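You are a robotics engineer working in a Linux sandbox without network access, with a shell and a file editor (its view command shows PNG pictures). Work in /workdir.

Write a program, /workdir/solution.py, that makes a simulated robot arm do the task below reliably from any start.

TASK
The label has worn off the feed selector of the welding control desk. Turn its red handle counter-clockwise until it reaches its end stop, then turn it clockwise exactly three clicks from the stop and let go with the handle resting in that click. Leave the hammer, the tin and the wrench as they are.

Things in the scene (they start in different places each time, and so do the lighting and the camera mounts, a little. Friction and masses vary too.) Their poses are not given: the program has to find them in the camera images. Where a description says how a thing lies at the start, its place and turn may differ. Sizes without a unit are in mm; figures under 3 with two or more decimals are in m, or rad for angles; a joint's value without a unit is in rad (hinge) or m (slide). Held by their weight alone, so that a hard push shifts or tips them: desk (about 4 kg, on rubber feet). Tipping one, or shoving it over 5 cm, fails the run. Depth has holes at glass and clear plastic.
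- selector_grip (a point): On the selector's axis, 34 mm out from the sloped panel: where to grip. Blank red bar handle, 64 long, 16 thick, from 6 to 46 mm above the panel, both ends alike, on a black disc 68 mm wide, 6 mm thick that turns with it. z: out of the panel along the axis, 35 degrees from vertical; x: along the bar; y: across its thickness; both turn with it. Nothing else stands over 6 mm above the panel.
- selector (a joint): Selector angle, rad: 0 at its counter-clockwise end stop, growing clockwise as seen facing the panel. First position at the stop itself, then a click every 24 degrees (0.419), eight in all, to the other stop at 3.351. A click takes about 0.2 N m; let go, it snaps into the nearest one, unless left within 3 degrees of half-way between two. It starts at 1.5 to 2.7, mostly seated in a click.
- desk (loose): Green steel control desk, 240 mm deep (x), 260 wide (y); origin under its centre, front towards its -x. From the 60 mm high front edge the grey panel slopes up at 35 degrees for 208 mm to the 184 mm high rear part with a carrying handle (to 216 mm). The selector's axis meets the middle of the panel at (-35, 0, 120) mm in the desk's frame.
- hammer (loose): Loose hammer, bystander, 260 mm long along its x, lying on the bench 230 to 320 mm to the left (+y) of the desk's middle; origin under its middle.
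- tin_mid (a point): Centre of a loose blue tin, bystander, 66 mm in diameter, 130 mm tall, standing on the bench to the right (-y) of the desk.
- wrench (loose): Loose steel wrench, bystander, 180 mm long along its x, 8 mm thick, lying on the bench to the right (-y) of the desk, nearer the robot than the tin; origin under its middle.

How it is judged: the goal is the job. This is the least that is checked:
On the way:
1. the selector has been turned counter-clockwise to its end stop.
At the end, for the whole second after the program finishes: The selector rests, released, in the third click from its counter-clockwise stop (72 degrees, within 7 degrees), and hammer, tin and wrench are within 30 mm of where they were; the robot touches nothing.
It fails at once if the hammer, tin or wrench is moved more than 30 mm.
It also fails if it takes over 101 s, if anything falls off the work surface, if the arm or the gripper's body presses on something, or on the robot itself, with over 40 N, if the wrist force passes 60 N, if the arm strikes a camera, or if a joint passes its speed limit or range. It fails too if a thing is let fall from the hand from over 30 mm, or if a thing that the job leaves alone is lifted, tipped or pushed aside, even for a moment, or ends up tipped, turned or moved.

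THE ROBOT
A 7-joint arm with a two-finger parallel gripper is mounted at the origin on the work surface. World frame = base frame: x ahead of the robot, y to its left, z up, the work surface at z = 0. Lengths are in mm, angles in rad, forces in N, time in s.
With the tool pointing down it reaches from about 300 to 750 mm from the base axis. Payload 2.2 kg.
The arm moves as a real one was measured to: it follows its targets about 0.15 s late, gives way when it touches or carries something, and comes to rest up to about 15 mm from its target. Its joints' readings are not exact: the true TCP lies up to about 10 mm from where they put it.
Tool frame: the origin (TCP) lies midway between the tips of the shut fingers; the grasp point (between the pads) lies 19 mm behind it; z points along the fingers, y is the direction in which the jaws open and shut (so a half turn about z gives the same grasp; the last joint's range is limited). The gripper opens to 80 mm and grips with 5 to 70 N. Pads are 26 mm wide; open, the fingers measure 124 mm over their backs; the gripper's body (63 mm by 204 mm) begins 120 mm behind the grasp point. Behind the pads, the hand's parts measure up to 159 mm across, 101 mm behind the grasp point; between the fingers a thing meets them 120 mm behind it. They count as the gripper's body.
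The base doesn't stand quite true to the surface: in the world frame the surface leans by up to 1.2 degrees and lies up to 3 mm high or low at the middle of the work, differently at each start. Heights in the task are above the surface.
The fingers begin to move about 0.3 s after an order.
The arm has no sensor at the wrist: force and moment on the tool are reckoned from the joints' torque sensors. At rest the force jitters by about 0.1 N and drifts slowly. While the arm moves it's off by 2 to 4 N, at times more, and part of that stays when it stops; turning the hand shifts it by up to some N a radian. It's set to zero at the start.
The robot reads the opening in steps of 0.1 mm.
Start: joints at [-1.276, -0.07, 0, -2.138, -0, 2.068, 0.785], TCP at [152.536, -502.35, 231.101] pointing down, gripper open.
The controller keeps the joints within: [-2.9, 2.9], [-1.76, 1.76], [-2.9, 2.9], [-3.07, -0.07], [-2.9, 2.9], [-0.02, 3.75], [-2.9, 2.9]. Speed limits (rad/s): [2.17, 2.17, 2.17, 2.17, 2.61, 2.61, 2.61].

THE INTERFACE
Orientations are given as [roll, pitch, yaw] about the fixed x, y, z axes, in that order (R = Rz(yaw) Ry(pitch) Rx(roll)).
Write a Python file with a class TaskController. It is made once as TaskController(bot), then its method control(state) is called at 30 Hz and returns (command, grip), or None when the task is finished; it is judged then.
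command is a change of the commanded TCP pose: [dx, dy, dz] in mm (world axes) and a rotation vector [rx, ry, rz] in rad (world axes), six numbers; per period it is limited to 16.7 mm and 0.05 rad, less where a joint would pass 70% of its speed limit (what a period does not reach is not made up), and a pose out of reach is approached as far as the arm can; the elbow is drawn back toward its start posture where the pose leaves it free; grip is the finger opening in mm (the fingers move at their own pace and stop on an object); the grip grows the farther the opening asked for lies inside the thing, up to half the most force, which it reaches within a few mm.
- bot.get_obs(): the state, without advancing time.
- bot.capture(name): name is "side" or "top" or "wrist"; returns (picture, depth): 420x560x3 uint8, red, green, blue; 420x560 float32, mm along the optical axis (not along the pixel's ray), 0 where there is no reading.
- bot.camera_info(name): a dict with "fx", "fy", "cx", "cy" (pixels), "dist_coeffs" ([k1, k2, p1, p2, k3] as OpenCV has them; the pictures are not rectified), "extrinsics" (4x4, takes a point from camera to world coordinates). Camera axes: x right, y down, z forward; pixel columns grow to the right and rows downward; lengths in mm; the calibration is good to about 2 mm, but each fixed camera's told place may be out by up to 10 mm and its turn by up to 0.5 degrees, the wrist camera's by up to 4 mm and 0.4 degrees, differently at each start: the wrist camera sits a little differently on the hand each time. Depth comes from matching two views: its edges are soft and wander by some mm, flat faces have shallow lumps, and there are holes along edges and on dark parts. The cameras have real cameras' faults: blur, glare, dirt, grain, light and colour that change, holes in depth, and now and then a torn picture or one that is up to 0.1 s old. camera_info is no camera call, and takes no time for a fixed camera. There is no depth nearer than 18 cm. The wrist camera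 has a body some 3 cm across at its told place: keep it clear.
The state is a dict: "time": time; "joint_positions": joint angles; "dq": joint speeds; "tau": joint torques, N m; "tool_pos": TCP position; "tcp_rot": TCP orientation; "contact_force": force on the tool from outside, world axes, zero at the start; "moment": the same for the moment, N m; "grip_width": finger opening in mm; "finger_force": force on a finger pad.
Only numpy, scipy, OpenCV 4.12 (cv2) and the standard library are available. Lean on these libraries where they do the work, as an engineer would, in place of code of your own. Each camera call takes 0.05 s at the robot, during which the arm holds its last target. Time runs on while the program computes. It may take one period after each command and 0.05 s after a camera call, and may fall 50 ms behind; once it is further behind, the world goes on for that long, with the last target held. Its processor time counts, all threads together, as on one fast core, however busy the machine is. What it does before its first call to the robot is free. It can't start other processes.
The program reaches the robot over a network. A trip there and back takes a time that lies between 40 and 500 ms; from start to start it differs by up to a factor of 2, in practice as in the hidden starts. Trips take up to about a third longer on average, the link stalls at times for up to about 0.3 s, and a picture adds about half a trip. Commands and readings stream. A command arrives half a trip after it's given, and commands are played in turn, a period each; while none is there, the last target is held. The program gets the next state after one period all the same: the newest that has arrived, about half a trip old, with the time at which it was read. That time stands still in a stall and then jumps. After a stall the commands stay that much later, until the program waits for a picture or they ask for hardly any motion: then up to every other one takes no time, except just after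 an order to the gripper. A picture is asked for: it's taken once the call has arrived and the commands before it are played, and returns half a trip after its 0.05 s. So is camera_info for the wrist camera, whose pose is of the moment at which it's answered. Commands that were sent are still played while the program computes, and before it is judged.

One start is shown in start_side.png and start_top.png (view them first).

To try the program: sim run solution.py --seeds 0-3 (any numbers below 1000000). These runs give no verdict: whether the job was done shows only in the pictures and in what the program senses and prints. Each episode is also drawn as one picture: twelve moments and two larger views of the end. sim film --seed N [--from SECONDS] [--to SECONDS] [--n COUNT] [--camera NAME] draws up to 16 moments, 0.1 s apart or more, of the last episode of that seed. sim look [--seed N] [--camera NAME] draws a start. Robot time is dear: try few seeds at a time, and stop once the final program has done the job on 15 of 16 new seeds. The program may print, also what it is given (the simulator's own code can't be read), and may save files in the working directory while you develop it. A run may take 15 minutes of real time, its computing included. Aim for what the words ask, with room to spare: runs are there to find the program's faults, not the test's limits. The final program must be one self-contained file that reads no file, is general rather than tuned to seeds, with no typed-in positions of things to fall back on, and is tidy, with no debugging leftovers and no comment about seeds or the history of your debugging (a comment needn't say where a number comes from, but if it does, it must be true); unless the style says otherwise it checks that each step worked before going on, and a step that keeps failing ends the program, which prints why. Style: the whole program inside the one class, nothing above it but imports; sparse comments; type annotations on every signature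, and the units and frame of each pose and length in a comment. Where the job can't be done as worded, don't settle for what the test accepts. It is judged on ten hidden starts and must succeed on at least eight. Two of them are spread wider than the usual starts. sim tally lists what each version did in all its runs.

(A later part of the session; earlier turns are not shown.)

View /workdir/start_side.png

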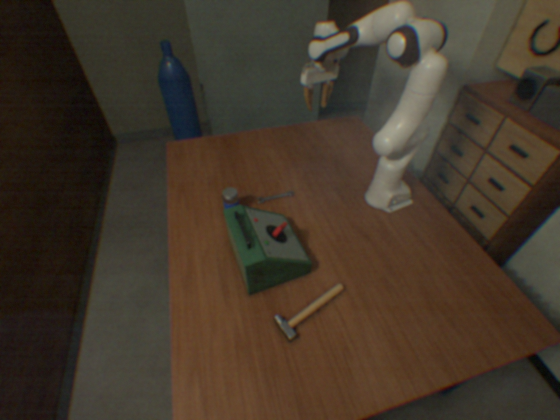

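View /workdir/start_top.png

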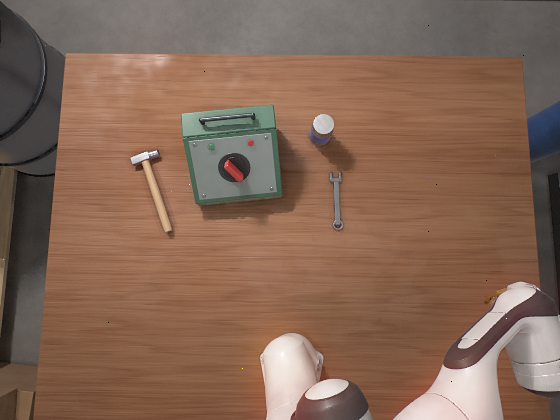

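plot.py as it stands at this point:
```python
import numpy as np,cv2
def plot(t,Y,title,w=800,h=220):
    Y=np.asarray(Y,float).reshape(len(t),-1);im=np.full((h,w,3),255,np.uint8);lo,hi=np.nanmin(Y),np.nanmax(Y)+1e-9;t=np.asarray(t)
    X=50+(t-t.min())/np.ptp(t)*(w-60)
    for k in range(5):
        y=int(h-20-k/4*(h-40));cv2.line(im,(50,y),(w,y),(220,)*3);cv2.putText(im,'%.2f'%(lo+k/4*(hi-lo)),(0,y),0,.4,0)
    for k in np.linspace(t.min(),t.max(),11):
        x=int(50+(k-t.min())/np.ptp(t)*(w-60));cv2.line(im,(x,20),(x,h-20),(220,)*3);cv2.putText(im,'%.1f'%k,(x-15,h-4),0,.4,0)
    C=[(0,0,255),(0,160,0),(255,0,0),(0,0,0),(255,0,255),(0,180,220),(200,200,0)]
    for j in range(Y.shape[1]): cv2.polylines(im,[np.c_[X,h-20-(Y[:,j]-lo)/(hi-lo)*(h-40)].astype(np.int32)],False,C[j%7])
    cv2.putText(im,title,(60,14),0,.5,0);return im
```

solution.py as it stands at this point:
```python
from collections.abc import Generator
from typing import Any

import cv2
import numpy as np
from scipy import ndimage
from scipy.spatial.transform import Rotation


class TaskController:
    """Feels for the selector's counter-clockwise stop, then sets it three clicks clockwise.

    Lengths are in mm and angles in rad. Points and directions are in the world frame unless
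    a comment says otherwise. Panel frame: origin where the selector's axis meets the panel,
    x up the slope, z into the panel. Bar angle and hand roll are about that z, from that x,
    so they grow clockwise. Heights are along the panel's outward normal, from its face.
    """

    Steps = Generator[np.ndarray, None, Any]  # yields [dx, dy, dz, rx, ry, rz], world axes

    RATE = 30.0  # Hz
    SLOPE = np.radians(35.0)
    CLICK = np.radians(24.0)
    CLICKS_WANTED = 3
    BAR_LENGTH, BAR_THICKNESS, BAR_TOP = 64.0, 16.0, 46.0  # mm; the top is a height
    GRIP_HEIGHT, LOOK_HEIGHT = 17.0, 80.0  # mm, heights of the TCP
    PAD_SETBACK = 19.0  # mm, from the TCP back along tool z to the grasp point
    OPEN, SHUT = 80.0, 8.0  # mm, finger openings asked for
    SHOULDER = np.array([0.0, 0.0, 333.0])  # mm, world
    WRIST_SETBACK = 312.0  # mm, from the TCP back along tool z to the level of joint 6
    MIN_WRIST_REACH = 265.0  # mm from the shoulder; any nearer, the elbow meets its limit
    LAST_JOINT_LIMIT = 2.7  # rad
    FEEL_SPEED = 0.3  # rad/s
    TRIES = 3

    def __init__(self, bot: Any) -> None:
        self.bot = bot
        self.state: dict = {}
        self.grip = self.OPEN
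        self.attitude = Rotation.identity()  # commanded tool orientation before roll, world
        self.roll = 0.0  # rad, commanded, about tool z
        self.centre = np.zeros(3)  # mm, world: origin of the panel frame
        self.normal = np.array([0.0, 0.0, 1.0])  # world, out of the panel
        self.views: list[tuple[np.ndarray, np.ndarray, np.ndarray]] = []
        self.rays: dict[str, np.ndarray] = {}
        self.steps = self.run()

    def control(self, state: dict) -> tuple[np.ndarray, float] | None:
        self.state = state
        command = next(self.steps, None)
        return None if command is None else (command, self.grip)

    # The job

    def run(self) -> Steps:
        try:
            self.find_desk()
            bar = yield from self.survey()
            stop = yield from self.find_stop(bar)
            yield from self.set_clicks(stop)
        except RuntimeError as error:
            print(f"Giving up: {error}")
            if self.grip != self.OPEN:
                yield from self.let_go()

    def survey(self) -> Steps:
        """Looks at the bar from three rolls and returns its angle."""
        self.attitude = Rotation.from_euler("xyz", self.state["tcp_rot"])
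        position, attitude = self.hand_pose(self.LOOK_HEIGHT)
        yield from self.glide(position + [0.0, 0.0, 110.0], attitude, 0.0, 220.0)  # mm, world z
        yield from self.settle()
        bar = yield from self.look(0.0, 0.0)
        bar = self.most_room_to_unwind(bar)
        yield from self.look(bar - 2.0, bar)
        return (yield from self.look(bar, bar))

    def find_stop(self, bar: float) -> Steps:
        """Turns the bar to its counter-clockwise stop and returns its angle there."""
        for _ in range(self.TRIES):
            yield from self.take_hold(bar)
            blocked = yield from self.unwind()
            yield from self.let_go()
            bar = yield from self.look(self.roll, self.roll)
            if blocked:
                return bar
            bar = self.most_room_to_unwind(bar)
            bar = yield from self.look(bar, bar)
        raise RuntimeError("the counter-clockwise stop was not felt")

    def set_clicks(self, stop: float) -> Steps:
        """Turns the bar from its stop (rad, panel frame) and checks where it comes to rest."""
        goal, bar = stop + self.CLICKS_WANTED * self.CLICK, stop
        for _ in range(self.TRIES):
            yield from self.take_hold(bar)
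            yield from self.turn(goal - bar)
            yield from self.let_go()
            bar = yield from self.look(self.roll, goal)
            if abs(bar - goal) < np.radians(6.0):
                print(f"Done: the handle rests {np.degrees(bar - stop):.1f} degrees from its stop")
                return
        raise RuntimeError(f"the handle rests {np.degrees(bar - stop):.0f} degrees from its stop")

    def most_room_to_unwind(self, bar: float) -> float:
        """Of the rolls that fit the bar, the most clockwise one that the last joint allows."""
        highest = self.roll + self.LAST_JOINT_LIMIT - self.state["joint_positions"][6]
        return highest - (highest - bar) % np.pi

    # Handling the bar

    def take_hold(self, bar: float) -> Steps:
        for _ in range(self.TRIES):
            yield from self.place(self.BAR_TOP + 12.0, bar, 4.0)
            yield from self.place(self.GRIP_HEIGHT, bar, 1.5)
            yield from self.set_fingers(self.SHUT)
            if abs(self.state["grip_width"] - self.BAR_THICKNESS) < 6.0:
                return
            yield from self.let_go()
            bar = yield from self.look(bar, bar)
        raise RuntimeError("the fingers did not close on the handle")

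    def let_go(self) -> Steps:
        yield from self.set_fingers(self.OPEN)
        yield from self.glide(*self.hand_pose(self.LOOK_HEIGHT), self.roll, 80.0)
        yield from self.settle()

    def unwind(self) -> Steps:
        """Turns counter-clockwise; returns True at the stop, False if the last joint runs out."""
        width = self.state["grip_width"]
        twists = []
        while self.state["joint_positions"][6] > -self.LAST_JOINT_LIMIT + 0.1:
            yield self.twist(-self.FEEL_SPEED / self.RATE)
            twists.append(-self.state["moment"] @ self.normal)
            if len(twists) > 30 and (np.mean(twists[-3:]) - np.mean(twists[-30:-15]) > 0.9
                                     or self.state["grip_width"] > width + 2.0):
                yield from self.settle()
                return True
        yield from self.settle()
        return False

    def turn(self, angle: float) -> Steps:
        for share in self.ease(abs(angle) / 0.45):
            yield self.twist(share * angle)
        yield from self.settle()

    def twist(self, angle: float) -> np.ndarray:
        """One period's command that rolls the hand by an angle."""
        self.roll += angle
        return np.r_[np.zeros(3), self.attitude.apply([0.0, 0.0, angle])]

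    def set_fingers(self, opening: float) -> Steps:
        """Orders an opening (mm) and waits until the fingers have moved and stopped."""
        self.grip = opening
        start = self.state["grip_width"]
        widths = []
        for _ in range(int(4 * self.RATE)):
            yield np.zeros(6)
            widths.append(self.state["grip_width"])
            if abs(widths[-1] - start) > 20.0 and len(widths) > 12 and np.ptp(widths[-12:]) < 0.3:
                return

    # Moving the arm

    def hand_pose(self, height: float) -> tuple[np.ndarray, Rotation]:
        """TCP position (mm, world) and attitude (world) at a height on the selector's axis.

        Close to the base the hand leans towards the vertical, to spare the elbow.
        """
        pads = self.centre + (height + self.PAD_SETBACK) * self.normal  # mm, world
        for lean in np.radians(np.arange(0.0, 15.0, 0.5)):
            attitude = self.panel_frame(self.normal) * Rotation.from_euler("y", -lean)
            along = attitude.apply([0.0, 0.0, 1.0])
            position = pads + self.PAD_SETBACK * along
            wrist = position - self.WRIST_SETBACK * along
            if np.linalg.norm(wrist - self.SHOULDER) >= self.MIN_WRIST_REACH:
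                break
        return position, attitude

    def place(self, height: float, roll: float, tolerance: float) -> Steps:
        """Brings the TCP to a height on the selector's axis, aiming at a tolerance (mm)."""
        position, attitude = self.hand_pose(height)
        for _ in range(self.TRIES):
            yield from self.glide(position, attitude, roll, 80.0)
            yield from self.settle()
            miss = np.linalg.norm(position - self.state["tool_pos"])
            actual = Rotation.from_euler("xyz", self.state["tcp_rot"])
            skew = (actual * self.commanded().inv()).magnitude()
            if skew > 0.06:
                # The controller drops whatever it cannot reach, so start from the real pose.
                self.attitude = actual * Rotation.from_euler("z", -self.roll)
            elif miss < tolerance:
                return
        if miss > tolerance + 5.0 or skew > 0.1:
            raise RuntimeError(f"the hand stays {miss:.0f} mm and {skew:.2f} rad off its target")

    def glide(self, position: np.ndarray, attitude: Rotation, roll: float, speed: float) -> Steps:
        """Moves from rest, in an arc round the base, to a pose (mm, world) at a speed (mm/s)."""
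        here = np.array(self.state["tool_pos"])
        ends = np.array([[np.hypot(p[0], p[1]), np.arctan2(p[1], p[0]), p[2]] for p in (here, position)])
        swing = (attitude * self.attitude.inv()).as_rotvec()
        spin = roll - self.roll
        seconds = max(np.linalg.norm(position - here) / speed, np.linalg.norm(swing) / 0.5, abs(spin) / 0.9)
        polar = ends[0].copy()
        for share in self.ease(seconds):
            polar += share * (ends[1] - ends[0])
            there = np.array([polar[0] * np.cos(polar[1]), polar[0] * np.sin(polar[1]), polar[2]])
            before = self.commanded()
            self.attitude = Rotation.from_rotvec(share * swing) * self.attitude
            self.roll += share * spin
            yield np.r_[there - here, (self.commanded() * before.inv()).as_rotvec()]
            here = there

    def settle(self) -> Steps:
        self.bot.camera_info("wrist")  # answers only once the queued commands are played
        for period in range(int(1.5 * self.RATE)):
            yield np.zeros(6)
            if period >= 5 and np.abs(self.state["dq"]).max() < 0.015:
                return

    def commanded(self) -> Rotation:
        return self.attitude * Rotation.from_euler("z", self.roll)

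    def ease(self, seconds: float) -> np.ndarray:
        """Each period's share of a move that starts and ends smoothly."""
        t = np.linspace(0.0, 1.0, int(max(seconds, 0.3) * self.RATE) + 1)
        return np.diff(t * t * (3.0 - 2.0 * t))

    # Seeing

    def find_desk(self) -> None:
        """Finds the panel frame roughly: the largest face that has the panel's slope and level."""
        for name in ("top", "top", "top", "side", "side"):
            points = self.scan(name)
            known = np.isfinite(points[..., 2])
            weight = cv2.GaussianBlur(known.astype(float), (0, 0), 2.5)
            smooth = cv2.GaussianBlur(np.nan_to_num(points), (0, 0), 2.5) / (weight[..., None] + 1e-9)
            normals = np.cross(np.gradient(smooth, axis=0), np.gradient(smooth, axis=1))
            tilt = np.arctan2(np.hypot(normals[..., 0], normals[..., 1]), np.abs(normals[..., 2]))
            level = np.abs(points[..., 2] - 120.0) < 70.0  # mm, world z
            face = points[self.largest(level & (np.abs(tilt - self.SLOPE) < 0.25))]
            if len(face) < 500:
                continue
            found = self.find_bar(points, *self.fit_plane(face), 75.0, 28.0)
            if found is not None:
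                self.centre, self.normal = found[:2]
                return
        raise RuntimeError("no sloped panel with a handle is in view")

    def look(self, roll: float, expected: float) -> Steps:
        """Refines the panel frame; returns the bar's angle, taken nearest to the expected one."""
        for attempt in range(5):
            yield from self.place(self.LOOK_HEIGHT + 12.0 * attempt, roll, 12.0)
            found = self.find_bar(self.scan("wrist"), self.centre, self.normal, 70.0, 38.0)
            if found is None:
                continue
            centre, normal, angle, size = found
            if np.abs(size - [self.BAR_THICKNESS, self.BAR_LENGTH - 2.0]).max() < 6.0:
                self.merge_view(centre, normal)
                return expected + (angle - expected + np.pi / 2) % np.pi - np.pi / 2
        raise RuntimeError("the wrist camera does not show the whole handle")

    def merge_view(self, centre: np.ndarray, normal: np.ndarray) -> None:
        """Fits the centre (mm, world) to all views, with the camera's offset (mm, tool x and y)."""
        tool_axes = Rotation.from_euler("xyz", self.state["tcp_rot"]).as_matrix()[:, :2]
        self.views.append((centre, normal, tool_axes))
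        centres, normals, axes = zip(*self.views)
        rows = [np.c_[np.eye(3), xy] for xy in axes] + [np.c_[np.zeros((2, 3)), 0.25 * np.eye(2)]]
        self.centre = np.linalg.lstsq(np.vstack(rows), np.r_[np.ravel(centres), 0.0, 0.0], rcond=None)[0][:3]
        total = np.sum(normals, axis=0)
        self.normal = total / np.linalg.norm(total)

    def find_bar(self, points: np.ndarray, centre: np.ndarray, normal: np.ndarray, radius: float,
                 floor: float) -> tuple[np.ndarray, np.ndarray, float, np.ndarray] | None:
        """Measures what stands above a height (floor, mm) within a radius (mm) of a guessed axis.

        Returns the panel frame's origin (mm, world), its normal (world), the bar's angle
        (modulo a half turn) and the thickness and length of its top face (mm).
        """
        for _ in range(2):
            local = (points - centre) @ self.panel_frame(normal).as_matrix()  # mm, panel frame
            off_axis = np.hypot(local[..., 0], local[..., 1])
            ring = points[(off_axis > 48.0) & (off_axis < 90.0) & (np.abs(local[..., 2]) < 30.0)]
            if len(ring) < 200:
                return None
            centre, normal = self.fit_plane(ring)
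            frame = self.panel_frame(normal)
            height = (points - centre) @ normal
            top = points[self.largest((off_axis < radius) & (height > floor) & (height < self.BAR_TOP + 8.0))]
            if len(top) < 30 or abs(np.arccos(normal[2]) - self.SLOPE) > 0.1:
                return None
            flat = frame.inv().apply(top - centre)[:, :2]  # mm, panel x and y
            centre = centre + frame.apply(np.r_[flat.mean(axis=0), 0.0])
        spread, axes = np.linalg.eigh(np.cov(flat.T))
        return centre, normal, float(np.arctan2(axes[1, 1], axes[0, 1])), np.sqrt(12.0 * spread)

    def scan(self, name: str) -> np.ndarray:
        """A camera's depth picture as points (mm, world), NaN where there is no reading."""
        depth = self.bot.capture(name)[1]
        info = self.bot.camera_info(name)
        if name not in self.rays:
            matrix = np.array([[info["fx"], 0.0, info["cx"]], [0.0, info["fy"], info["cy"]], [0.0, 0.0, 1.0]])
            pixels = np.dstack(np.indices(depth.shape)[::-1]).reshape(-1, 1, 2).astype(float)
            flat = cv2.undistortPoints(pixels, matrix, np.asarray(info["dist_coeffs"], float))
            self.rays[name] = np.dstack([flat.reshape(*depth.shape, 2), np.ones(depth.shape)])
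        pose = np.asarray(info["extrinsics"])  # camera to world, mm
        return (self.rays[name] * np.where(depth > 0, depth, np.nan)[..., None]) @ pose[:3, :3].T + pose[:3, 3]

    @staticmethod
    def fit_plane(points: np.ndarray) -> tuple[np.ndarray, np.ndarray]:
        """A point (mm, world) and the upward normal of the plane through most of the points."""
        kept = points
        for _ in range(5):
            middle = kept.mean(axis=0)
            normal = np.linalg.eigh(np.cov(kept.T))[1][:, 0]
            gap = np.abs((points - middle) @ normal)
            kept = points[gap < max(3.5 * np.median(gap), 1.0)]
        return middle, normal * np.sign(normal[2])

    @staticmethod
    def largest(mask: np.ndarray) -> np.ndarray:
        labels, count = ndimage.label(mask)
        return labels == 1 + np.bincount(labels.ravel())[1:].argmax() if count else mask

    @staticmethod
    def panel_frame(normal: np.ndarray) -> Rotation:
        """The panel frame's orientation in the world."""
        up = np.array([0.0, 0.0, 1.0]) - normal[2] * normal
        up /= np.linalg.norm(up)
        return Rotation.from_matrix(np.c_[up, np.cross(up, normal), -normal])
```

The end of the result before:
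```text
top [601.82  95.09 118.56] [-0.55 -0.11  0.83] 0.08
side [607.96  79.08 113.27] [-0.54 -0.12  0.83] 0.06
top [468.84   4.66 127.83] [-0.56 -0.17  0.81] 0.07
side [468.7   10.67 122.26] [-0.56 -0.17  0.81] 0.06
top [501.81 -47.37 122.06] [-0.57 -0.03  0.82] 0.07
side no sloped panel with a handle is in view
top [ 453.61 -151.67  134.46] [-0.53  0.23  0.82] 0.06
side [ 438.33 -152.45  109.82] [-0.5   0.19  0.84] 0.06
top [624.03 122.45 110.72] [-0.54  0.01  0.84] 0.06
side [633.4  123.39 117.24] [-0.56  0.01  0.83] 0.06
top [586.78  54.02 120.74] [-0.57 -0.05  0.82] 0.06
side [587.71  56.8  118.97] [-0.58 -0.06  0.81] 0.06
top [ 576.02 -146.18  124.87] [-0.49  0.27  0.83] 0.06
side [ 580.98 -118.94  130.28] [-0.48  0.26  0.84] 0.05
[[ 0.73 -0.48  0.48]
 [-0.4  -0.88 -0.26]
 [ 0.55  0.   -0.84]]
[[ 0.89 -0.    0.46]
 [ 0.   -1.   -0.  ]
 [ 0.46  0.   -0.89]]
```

```bash
cd /workdir; mkdir -p logs; cat > a4.py <<'E'
import pickle,glob,sys,os,numpy as np,cv2
from plot import plot
from scipy.spatial.transform import Rotation as Ro
from solution import TaskController as T
cols=[]
fs=sorted(glob.glob('logs/*'),key=os.path.getmtime)[-int(sys.argv[1]):];print(fs)
W=1900//len(fs)
for f in fs:
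    log,_=pickle.load(open(f,'rb'))
    i=[k for k,l in enumerate(log) if l[2] in('unw','turn')];j=[k for k,l in enumerate(log) if l[2]=='unw']
    log=log[j[0]-70:(i[-1] if len(sys.argv)>2 else j[-1])+50]
    t=[l[0]['time'] for l in log];g=lambda k:np.array([l[0][k] for l in log]);n=log[100][3];c=log[100][4];F=T.panel_frame(n)
    R=(F.inv()*Ro.from_euler('xyz',g('tcp_rot'))).as_matrix();roll=np.unwrap(np.arctan2(R[:,1,0],R[:,0,0]));cr=np.array([l[1] for l in log]);roll+=np.round((cr[0]-roll[0])/6.283)*6.283185
    cols.append(np.vstack([plot(t,np.degrees(np.c_[roll,cr]),'roll '+f,W,190),plot(t,-g('moment')@n,'mz',W,190),plot(t,F.inv().apply(g('contact_force')),'F',W,190),plot(t,np.minimum(g('grip_width'),24),'w',W,190),plot(t,g('finger_force'),'ff',W,150),plot(t,np.clip(F.inv().apply(g('tool_pos')-c)+[0,0,17],-10,10),'pos',W,190)]))
cv2.imwrite('n.png',np.hstack(cols))
E
cat solution.py wrap.txt > dev.py; sim run dev.py --seeds 3,5; python3 a4.py 2 all
```

View /workdir/n.png

```text
seed 3: ran (45.03 s, 0.28 s of it while the program computed)
  peaks (forces smoothed over 0.04 s; joint_speed as a share of its limit): {'wrist_N': 13.08, 'joint_speed': 0.45}
  printed:
      0.0 see [468.84   4.66 127.83] [-0.56 -0.17  0.81] ang 92.6 [23.48 58.28] roll 0 q457 [-2.14  0.    0.79]
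      6.0 see [472.03   5.31 124.86] [-0.57 -0.17  0.8 ] ang 94.3 [15.16 60.69] roll 0 q457 [-3.04  0.7  -0.16]
      7.7 see [471.55   6.33 124.74] [-0.57 -0.17  0.8 ] ang 95.0 [14.77 61.61] roll -20 q457 [-3.05  0.69 -0.5 ]
      11.0 see [471.58   0.4  123.69] [-0.57 -0.17  0.8 ] ang 94.7 [14.5  61.38] roll 94 q457 [-3.02  1.11  1.16]
      18.7 fingers 8.0 w 14.0 ff 35.0 tcp [  0.99   1.22 -15.06] roll 95 q457 [-2.84  1.56  0.76]
      unwind True
      27.3 fingers 80.0 w 80.0 ff 0.0 tcp [ -1.22   0.08 -15.21] roll -15 q457 [-2.84  1.56 -1.16]
      29.3 see [471.5    5.32 124.59] [-0.57 -0.17  0.81] ang 179.1 [15.44 60.97] roll -15 q457 [-3.03  1.07 -0.72]
      36.0 fingers 8.0 w 14.1 ff 35.0 tcp [  3.05   1.24 -16.24] roll -1 q457 [-2.83  1.56 -0.93]
      40.9 fingers 80.0 w 80.0 ff 0.0 tcp [ -0.15   4.98 -16.62] roll 71 q457 [-2.84  1.56  0.32]
      42.9 see [472.27   1.32 124.34] [-0.57 -0.17  0.8 ] ang 71.2 [14.3  60.33] roll 71 q457 [-3.03  1.06  0.8 ]
    Done: the handle rests 72.2 degrees from its stop
    id 468_4
seed 5: ran (56.78 s, 0.27 s of it while the program computed)
  peaks (forces smoothed over 0.04 s; joint_speed as a share of its limit): {'wrist_N': 19.84, 'joint_speed': 0.7}
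  printed:
      0.0 see [586.78  54.02 120.74] [-0.57 -0.05  0.82] ang 119.2 [20.39 64.5 ] roll 0 q457 [-2.14  0.    0.78]
      5.7 see [597.4   51.56 129.09] [-0.59 -0.04  0.81] ang 121.3 [15.44 60.08] roll 0 q457 [-2.75  0.31  0.54]
      8.4 see [597.21  51.96 128.87] [-0.59 -0.04  0.81] ang 121.7 [15.29 60.88] roll 7 q457 [-2.75  0.19  0.77]
      12.9 see [592.11  46.16 124.84] [-0.59 -0.04  0.81] ang 121.2 [14.43 61.9 ] roll 121 q457 [-2.72  0.39  2.62]
      20.9 fingers 8.0 w 14.1 ff 34.9 tcp [ -1.9    1.22 -19.09] roll 121 q457 [-2.66  0.13  2.81]
      unwind True
      32.1 fingers 80.0 w 80.0 ff 0.0 tcp [  0.52  -2.34 -19.15] roll -12 q457 [-2.66 -0.07  0.66]
      37.5 see [596.61  55.4  129.02] [-0.59 -0.05  0.81] ang 1.2 [15.03 61.48] roll -12 q457 [-2.78 -0.19  0.74]
      47.1 fingers 8.0 w 14.1 ff 34.9 tcp [  1.68  -0.22 -21.01] roll 1 q457 [-2.67  0.09  0.74]
      52.0 fingers 80.0 w 80.0 ff 0.0 tcp [  0.08   1.67 -20.61] roll 73 q457 [-2.67  0.    2.07]
      54.6 see [594.97  48.23 127.42] [-0.59 -0.05  0.81] ang 73.7 [14.46 61.76] roll 73 q457 [-2.78 -0.07  2.15]
    Done: the handle rests 72.5 degrees from its stop
    id 586_54
seed 3 drawn, picture: /workdir/pics/film_13_3.png
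seed 5 drawn, picture: /workdir/pics/film_13_5.png
2 run
['logs/468_4.pkl', 'logs/586_54.pkl']
```

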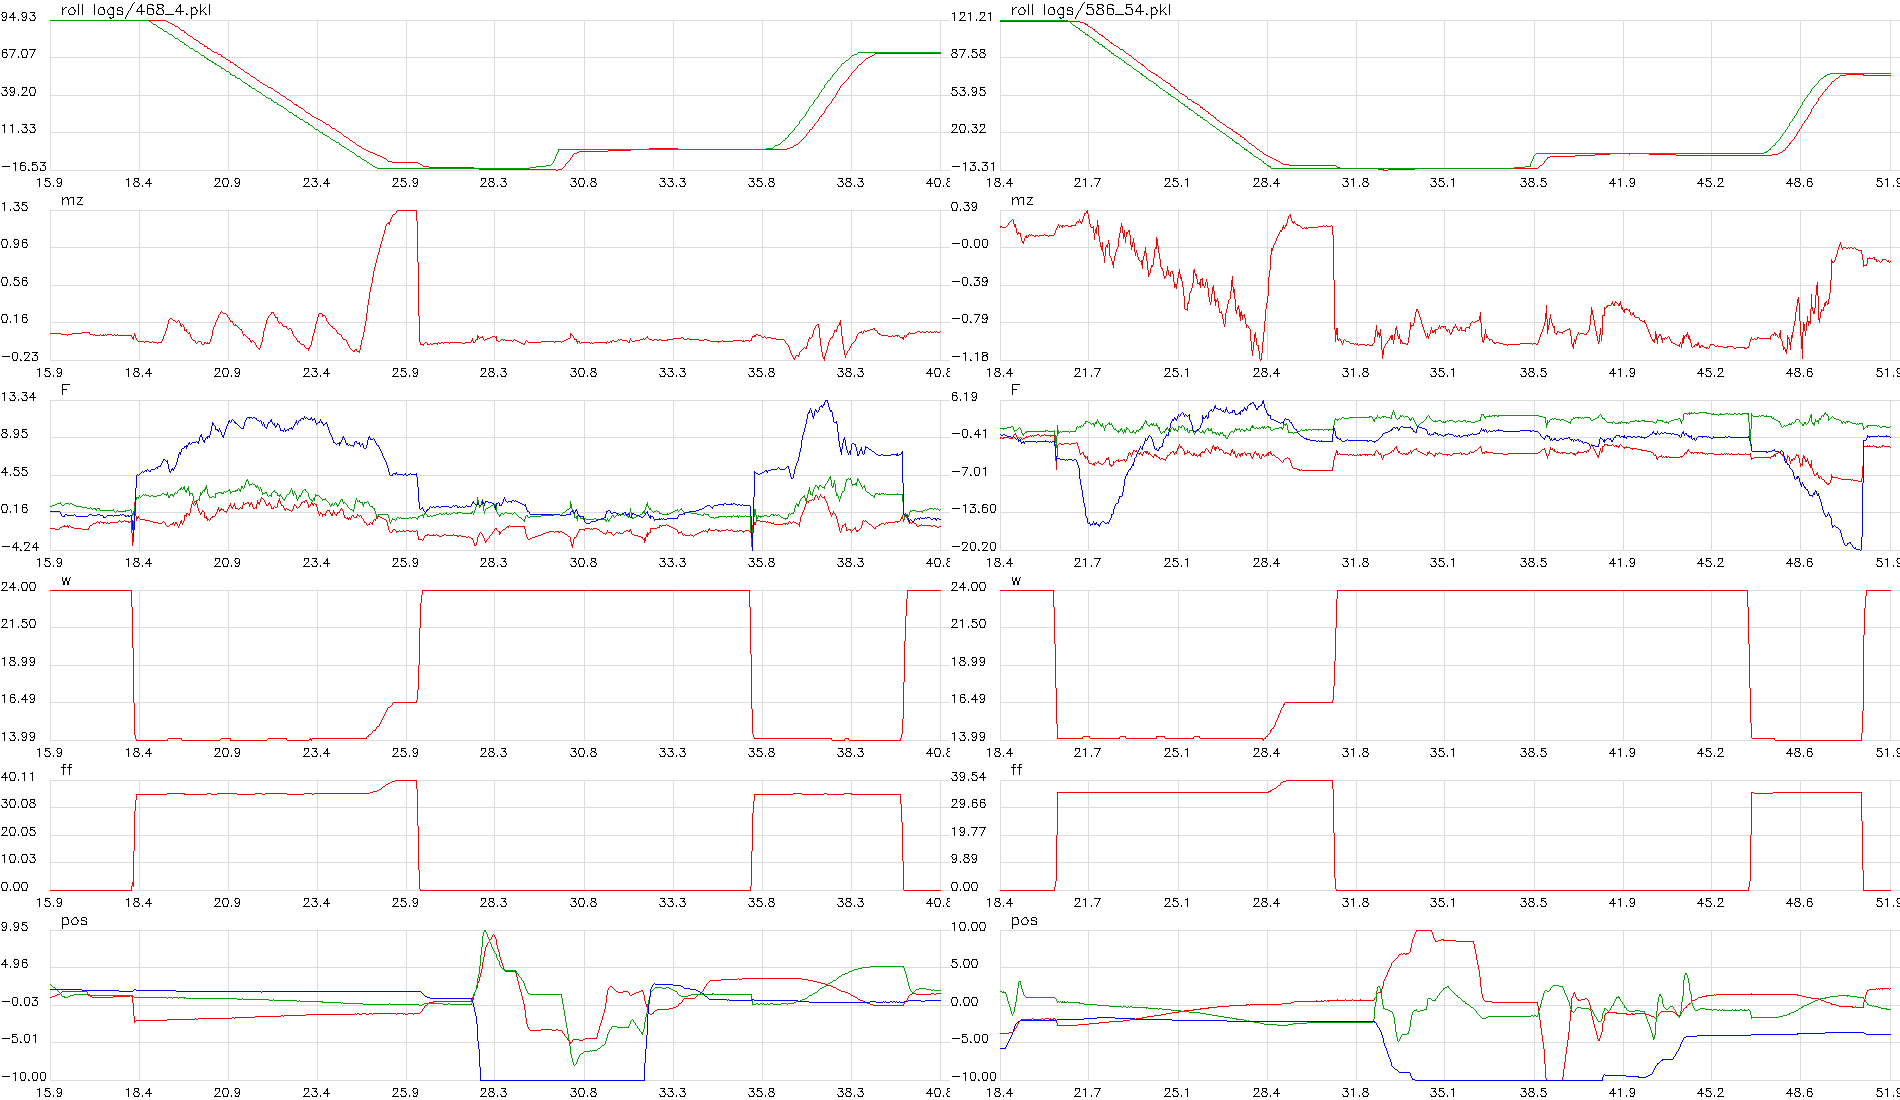

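```bash
cd /workdir; cat > a5.py <<'E'
import pickle,glob,sys,os,numpy as np,cv2
from plot import plot
from scipy.spatial.transform import Rotation as Ro
from solution import TaskController as T
cols=[]
for f in sys.argv[1:]:
    log,_=pickle.load(open(f'logs/{f}.pkl','rb'));W=1900//len(sys.argv[1:])
    t=[l[0]['time'] for l in log];g=lambda k:np.array([l[0][k] for l in log]);n=log[-1][3];c=log[-1][4];F=T.panel_frame(n)
    R=(F.inv()*Ro.from_euler('xyz',g('tcp_rot'))).as_matrix()
    cp=log[0][0]['tool_pos']+np.cumsum([l[5][0][:3] for l in log],0)
    cols.append(np.vstack([plot(t,g('joint_positions'),'q',W,330),plot(t,g('dq'),'dq',W),plot(t,np.clip(np.degrees(R[:,:2,2]),-8,8),'tilt',W),plot(t,np.clip(F.inv().apply(g('tool_pos')-c)+[0,0,17],-15,15),'pos',W),plot(t,np.clip(F.inv().apply(cp-c)+[0,0,17],-15,15),'cmd',W)]))
cv2.imwrite('n.png',np.hstack(cols))
E
python3 a5.py 468_4 586_54
```

View /workdir/n.png

View /workdir/pics/film_13_3.png

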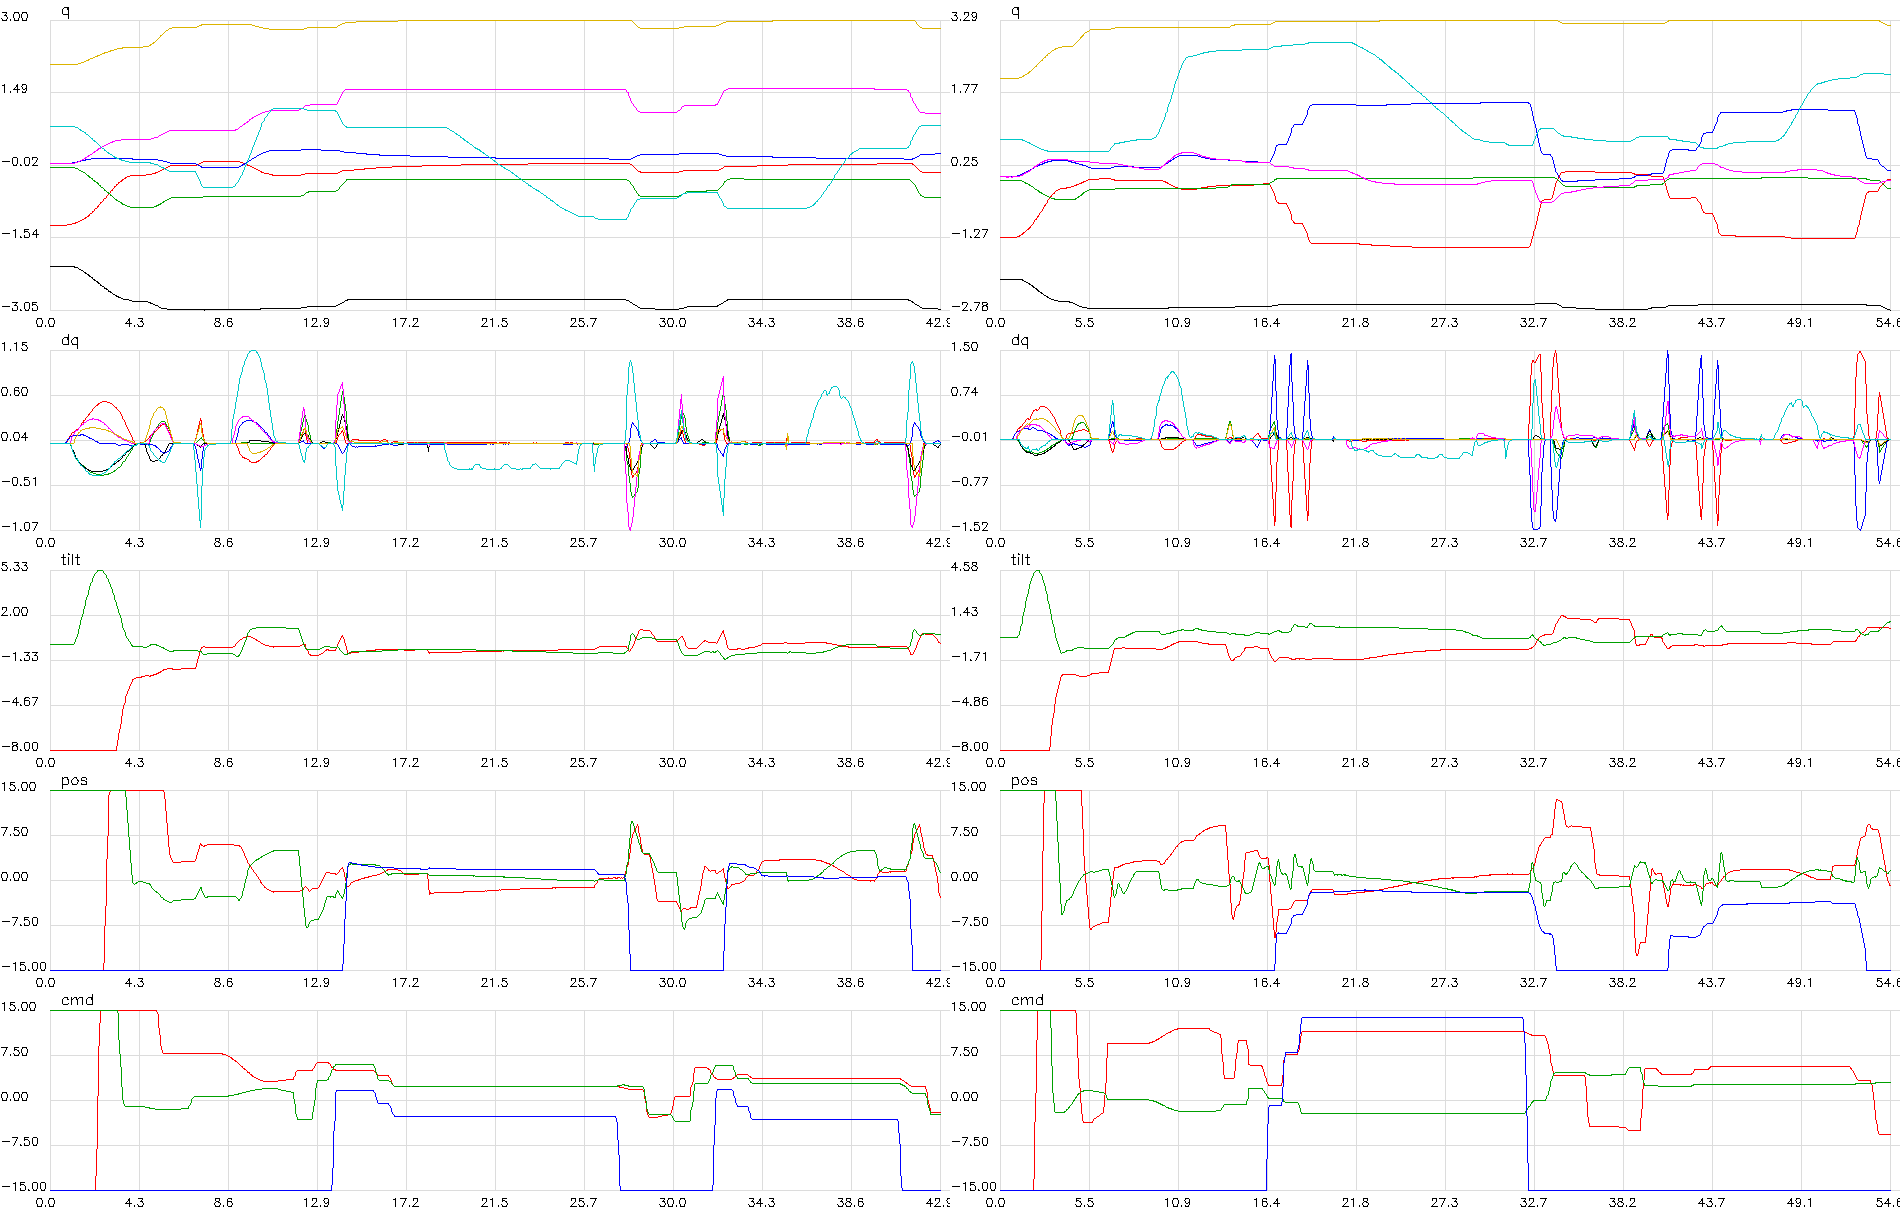

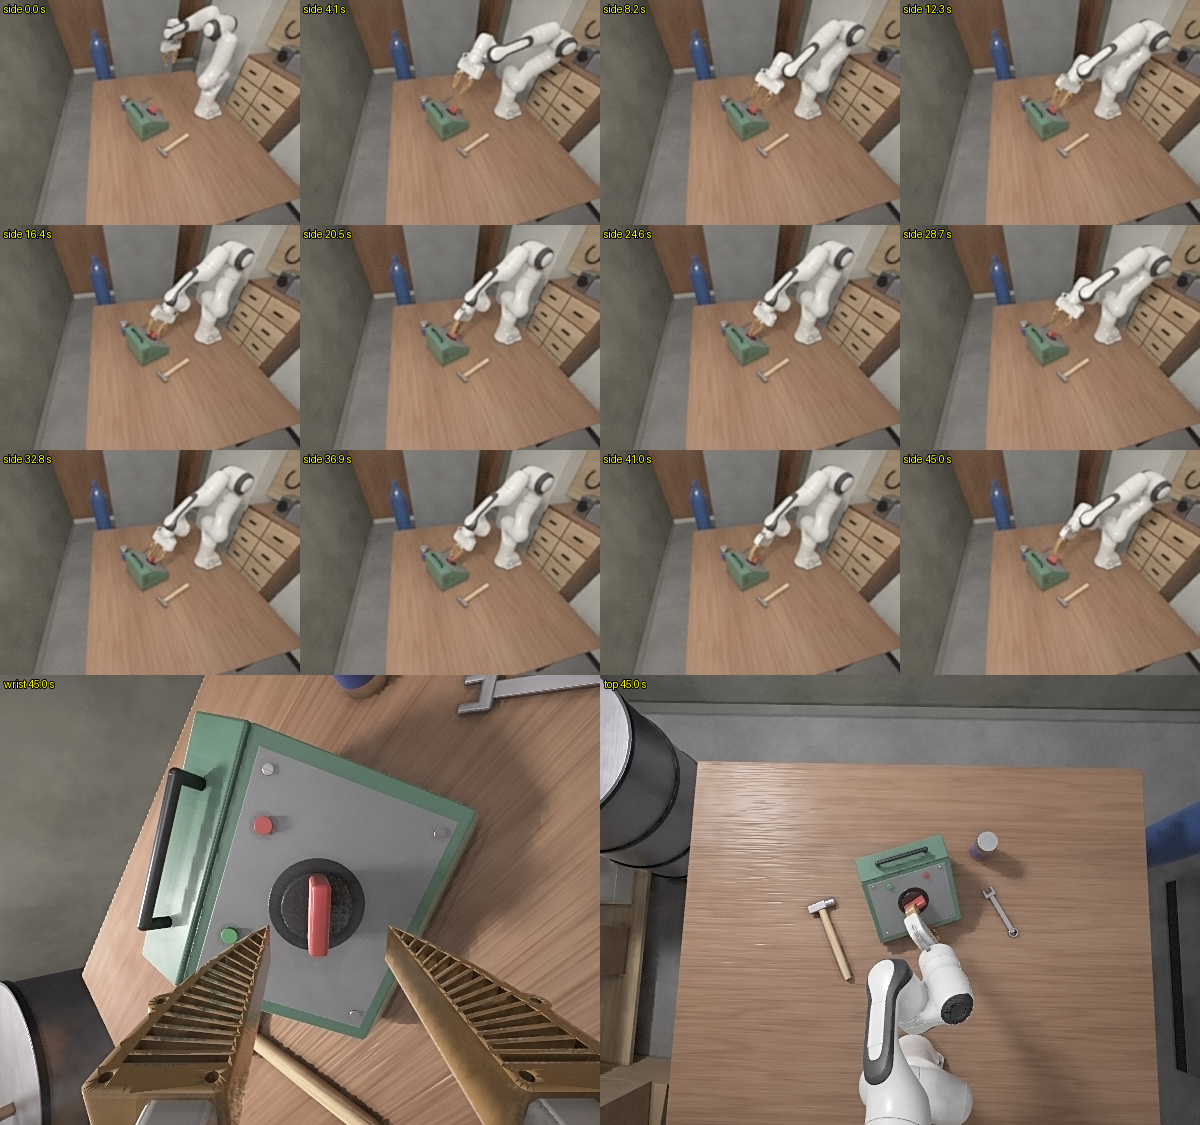

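```bash
cd /workdir; python3 - <<'E'
s=open('solution.py').read()
def rep(a,b):
    global s
    assert s.count(a)==1,a
    s=s.replace(a,b)
def between(a,b,new):
    global s
    i=s.index(a);j=s.index(b,i);s=s[:i]+new+s[j:]
rep('''    LAST_JOINT_LIMIT = 2.7  # rad
    FEEL_SPEED = 0.3  # rad/s
''','''    LAST_JOINT_LIMIT = 2.6  # rad
    TRAVEL_SPEED, NEAR_SPEED = 200.0, 35.0  # mm/s
    FEEL_SPEED = 0.33  # rad/s
    FEEL_SPAN = 0.2  # rad of roll: how far back the feel looks, and how far commands may lead
''')
rep('''        self.views: list''','''        self.free_force = np.zeros(3)  # N, world: the reading just before the fingers close
        self.views: list''')
rep("attitude, 0.0, 220.0)  # mm, world z","attitude, 0.0, self.TRAVEL_SPEED)")
rep('''        yield from self.glide(position + [0.0, 0.0, 110.0],''','''        above = position + [0.0, 0.0, 100.0]  # mm, world: clear of the carrying handle
        yield from self.glide(above,''')
rep('''        yield from self.settle()
        bar = yield from self.look(0.0, 0.0)''','''        yield from self.settle()
        yield from self.glide(position, attitude, 0.0, 2.0 * self.NEAR_SPEED)
        yield from self.settle()
        bar = yield from self.look(0.0, 0.0)''')
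rep('''            blocked = yield from self.unwind()
            yield from self.let_go()
            bar = yield from self.look(self.roll, self.roll)
            if blocked:
                return bar
''','''            blocked = yield from self.unwind()
            reached = self.actual_roll()
            yield from self.let_go()
            bar = yield from self.look(self.roll, self.roll)
            if blocked and bar - reached > np.radians(3.0):  # the hand went on, the bar did not
                return bar
''')
rep('''            yield from self.place(self.BAR_TOP + 12.0, bar, 4.0)
            yield from self.place(self.GRIP_HEIGHT, bar, 1.5)
''','''            yield from self.place(self.GRIP_HEIGHT + 12.0, bar, 8.0)
            yield from self.place(self.GRIP_HEIGHT, bar, 2.5)
            self.free_force = np.array(self.state["contact_force"])
''')
rep("self.roll, 80.0)","self.roll, self.NEAR_SPEED)")
rep("attitude, roll, 80.0)","attitude, roll, self.NEAR_SPEED)")
between("        width = self.state[\"grip_width\"]\n        twists","    def set_fingers",'''        felt = []  # roll (rad), finger opening (mm), resisting moment (N m)
        blocked = False
        while not blocked and self.state["joint_positions"][6] > -self.LAST_JOINT_LIMIT:
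            if len(felt) > 20.0 * self.RATE:
                raise RuntimeError("the hand does not get round")
            roll = self.actual_roll()
            felt.append((roll, self.state["grip_width"], -self.state["moment"] @ self.normal))
            # The moment drifts, so look for a quick rise while the bar prises the fingers apart.
            recent = np.array([sample for sample in felt if sample[0] < roll + self.FEEL_SPAN])
            _, prised, rise = recent[-1] - np.percentile(recent, 20, axis=0)
            blocked = (prised > 0.9 and rise > 0.6) or prised > 2.0
            yield self.twist(-self.FEEL_SPEED / self.RATE if roll - self.roll < self.FEEL_SPAN else 0.0)
        yield from self.settle()
        return blocked

    def turn(self, angle: float) -> Steps:
        for share in self.ease(abs(angle) / 0.35):
            yield self.twist(share * angle)
        yield from self.settle()

    def twist(self, angle: float) -> np.ndarray:
        """One period's command: rolls the hand and gives way to force, so the desk stays put."""
        force = self.state["contact_force"] - self.free_force  # N, world
        size = np.linalg.norm(force)
        if size > 35.0:
            raise RuntimeError(f"the handle pushes back with {size:.0f} N")
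        give = 0.3 * force * (1.0 - 4.0 / max(size, 4.0))  # mm/s, world
        self.roll += angle
        return np.r_[give / self.RATE, self.attitude.apply([0.0, 0.0, angle])]

''')
rep('''    def ease(''','''    def actual_roll(self) -> float:
        actual = Rotation.from_euler("xyz", self.state["tcp_rot"])
        return self.roll + (self.commanded().inv() * actual).as_rotvec()[2]

    def ease(''')
rep("max(seconds, 0.3)","max(seconds, 0.5)")
open('solution.py','w').write(s)
w=open('wrap.txt').read()
w+='''    def scan(s,n):
        P=super().scan(n)
        if n=='wrist': s.pics.append((P.astype(np.float32),s.centre,s.normal))
        return P
'''
open('wrap.txt','w').write(w)
E
cat solution.py wrap.txt > dev.py; sim run dev.py --seeds 5,0,11,18; python3 a4.py 4 all
```

View /workdir/n.png

```text
seed 5: ran (57.8 s, 0.28 s of it while the program computed)
  peaks (forces smoothed over 0.04 s; joint_speed as a share of its limit): {'wrist_N': 8.52, 'joint_speed': 0.7}
  printed:
      0.0 see [586.78  54.02 120.74] [-0.57 -0.05  0.82] ang 119.2 [20.39 64.5 ] roll 0 q457 [-2.14  0.    0.78]
      7.1 see [597.47  52.51 129.15] [-0.59 -0.04  0.81] ang 121.9 [15.34 59.63] roll 0 q457 [-2.75  0.23  0.59]
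      12.8 see [589.18  54.68 122.9 ] [-0.59 -0.05  0.81] ang 122.6 [15.45 59.67] roll -173 q457 [-2.72 -0.45 -1.84]
      17.4 see [595.22  56.64 127.74] [-0.59 -0.04  0.81] ang 121.1 [14.53 62.56] roll -58 q457 [-2.74  0.25 -0.42]
      24.7 fingers 8.0 w 14.1 ff 34.9 tcp [  0.04  -0.42 -19.4 ] roll -59 q457 [-2.67  0.01 -0.24]
      unwind True
      34.6 fingers 80.0 w 80.0 ff 0.0 tcp [ -2.21  -0.14 -19.51] roll -195 q457 [-2.67  0.02 -2.61]
      37.8 see [588.98  51.99 123.14] [-0.59 -0.05  0.81] ang 2.0 [14.82 60.93] roll -195 q457 [-2.77 -0.17 -2.46]
      46.1 fingers 8.0 w 14.0 ff 35.0 tcp [  0.02  -0.6  -17.89] roll -178 q457 [-2.65 -0.05 -2.27]
      51.9 fingers 80.0 w 80.0 ff 0.0 tcp [ -1.01   1.42 -17.85] roll -106 q457 [-2.66 -0.06 -1.01]
      55.7 see [588.51  60.37 122.22] [-0.58 -0.05  0.81] ang 74.3 [14.33 61.63] roll -106 q457 [-2.62 -1.37 -0.05]
    Done: the handle rests 72.3 degrees from its stop
    id 586_54
seed 0: ran (78.31 s, 0.24 s of it while the program computed)
  peaks (forces smoothed over 0.04 s; joint_speed as a share of its limit): {'wrist_N': 8.23, 'joint_speed': 0.55}
  printed:
      0.0 see [ 453.61 -151.67  134.46] [-0.53  0.23  0.82] ang 148.9 [18.07 55.78] roll 0 q457 [-2.14 -0.    0.79]
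      6.3 see [ 451.39 -154.84  128.08] [-0.54  0.23  0.81] ang 145.8 [15.07 62.43] roll 0 q457 [-3.06  0.39  0.7 ]
      10.6 see [ 449.89 -157.53  127.72] [-0.53  0.24  0.81] ang 144.4 [15.31 61.55] roll -149 q457 [-3.06  0.48 -1.99]
      14.2 see [ 447.29 -157.79  126.37] [-0.53  0.23  0.82] ang 144.1 [14.64 63.62] roll -34 q457 [-3.01  1.1  -0.45]
      21.9 fingers 8.0 w 14.1 ff 35.0 tcp [  0.     1.86 -15.62] roll -36 q457 [-2.79  1.65 -1.09]
      unwind False
      34.1 fingers 80.0 w 80.0 ff 0.0 tcp [ -5.57  -0.86 -15.73] roll -183 q457 [-2.99  0.59 -2.71]
      37.5 see [ 448.17 -157.52  126.83] [-0.53  0.24  0.81] ang 179.7 [14.59 61.82] roll -183 q457 [-3.06  0.74 -2.76]
      42.5 see [ 446.44 -158.75  126.22] [-0.53  0.23  0.82] ang 179.4 [14.51 61.85] roll -0 q457 [-3.    1.33  0.01]
      50.7 fingers 8.0 w 14.1 ff 35.0 tcp [  0.38  -0.59 -17.31] roll -1 q457 [-2.8   1.66 -0.44]
      unwind True
      54.2 fingers 80.0 w 80.0 ff 0.0 tcp [  0.43   2.42 -17.34] roll -17 q457 [-2.8   1.67 -0.74]
      57.7 see [ 447.15 -158.22  126.4 ] [-0.53  0.23  0.82] ang 0.5 [15.07 62.92] roll -17 q457 [-3.02  1.16 -0.18]
      66.6 fingers 8.0 w 14.1 ff 35.0 tcp [  0.12   1.4  -15.94] roll 0 q457 [-2.79  1.67 -0.46]
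      72.5 fingers 80.0 w 80.0 ff 0.0 tcp [ -1.38   4.71 -15.96] roll 72 q457 [-2.79  1.66  0.78]
      76.0 see [ 448.03 -158.63  127.12] [-0.53  0.24  0.81] ang 72.1 [14.61 62.74] roll 72 q457 [-3.02  1.1   1.42]
    Done: the handle rests 71.6 degrees from its stop
    id 453_-151
seed 11: ran (50.22 s, 0.32 s of it while the program computed)
  peaks (forces smoothed over 0.04 s; joint_speed as a share of its limit): {'wrist_N': 10.63, 'joint_speed': 0.51}
  printed:
      0.0 see [617.86 -65.53 123.41] [-0.53  0.24  0.82] ang 129.0 [20.96 58.7 ] roll 0 q457 [-2.14  0.    0.78]
      8.2 see [634.1  -58.13 125.91] [-0.54  0.23  0.81] ang 121.2 [14.97 59.94] roll 0 q457 [-2.58 -0.73  1.82]
      12.7 see [634.68 -58.14 126.16] [-0.55  0.22  0.8 ] ang 121.8 [14.74 59.78] roll -173 q457 [-2.52 -0.93 -1.03]
      16.0 see [633.78 -58.98 125.88] [-0.55  0.24  0.8 ] ang 120.5 [14.54 61.97] roll -59 q457 [-2.52 -0.93  0.91]
      20.9 fingers 8.0 w 14.1 ff 34.9 tcp [ -0.17  -0.05 -16.63] roll -59 q457 [-2.36 -1.23  1.18]
      unwind True
      30.3 fingers 80.0 w 80.0 ff 0.0 tcp [ -5.14   1.17 -16.66] roll -196 q457 [-2.37 -1.23 -1.17]
      33.4 see [633.3  -57.9  125.25] [-0.55  0.22  0.81] ang 1.1 [15.17 59.83] roll -196 q457 [-2.52 -0.97 -1.42]
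      39.4 fingers 8.0 w 14.1 ff 35.0 tcp [ -0.35   0.89 -16.66] roll -179 q457 [-2.37 -1.19 -0.94]
      45.0 fingers 80.0 w 80.0 ff 0.0 tcp [ -1.08   2.93 -16.68] roll -107 q457 [-2.37 -1.19  0.32]
      48.3 see [633.62 -59.72 125.96] [-0.55  0.23  0.8 ] ang 72.7 [14.59 61.8 ] roll -107 q457 [-2.52 -0.99  0.15]
    Done: the handle rests 71.6 degrees from its stop
    id 617_-65
seed 18: ran (59.23 s, 0.28 s of it while the program computed)
  peaks (forces smoothed over 0.04 s; joint_speed as a share of its limit): {'wrist_N': 13.14, 'joint_speed': 0.51}
  printed:
      0.0 see [448.99 104.2  113.35] [-0.59 -0.02  0.81] ang 151.0 [19.47 65.22] roll 0 q457 [-2.14 -0.    0.79]
      7.6 see [447.36 102.37 132.28] [-0.6  -0.01  0.8 ] ang 144.5 [15.12 62.16] roll 0 q457 [-3.07  0.83  0.6 ]
      12.1 see [446.14  99.75 131.12] [-0.6  -0.01  0.8 ] ang 144.3 [15.1  60.11] roll -150 q457 [-3.07  0.83 -1.99]
      15.9 see [444.89  98.79 130.53] [-0.6 -0.   0.8] ang 143.1 [14.12 61.4 ] roll -36 q457 [-3.05  1.22 -0.29]
      24.2 fingers 8.0 w 13.9 ff 35.0 tcp [ -1.09  -1.29 -16.56] roll -37 q457 [-2.87  1.59 -0.77]
      unwind True
      35.9 fingers 80.0 w 80.0 ff 0.0 tcp [ -3.16  -3.2  -18.14] roll -198 q457 [-3.06  0.53 -2.64]
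      39.3 see [446.5   99.49 131.46] [-0.6  -0.01  0.8 ] ang 0.2 [15.05 60.52] roll -198 q457 [-3.07  0.89 -2.87]
      47.3 fingers 8.0 w 14.0 ff 35.0 tcp [ -0.16  -1.91 -17.05] roll -180 q457 [-2.96  1.13 -2.84]
      53.3 fingers 80.0 w 80.0 ff 0.0 tcp [ -0.7    1.8  -17.01] roll -108 q457 [-2.91  1.41 -1.85]
      56.9 see [445.01  99.41 130.45] [-0.6 -0.   0.8] ang 71.1 [14.5  60.31] roll -108 q457 [-3.05  1.1  -1.46]
    Done: the handle rests 70.9 degrees from its stop
    id 448_104
seed 0 drawn, picture: /workdir/pics/film_17_0.png
seed 5 drawn, picture: /workdir/pics/film_17_5.png
seed 11 drawn, picture: /workdir/pics/film_17_11.png
seed 18 drawn, picture: /workdir/pics/film_17_18.png
4 run
['logs/617_-65.pkl', 'logs/448_104.pkl', 'logs/586_54.pkl', 'logs/453_-151.pkl']
```

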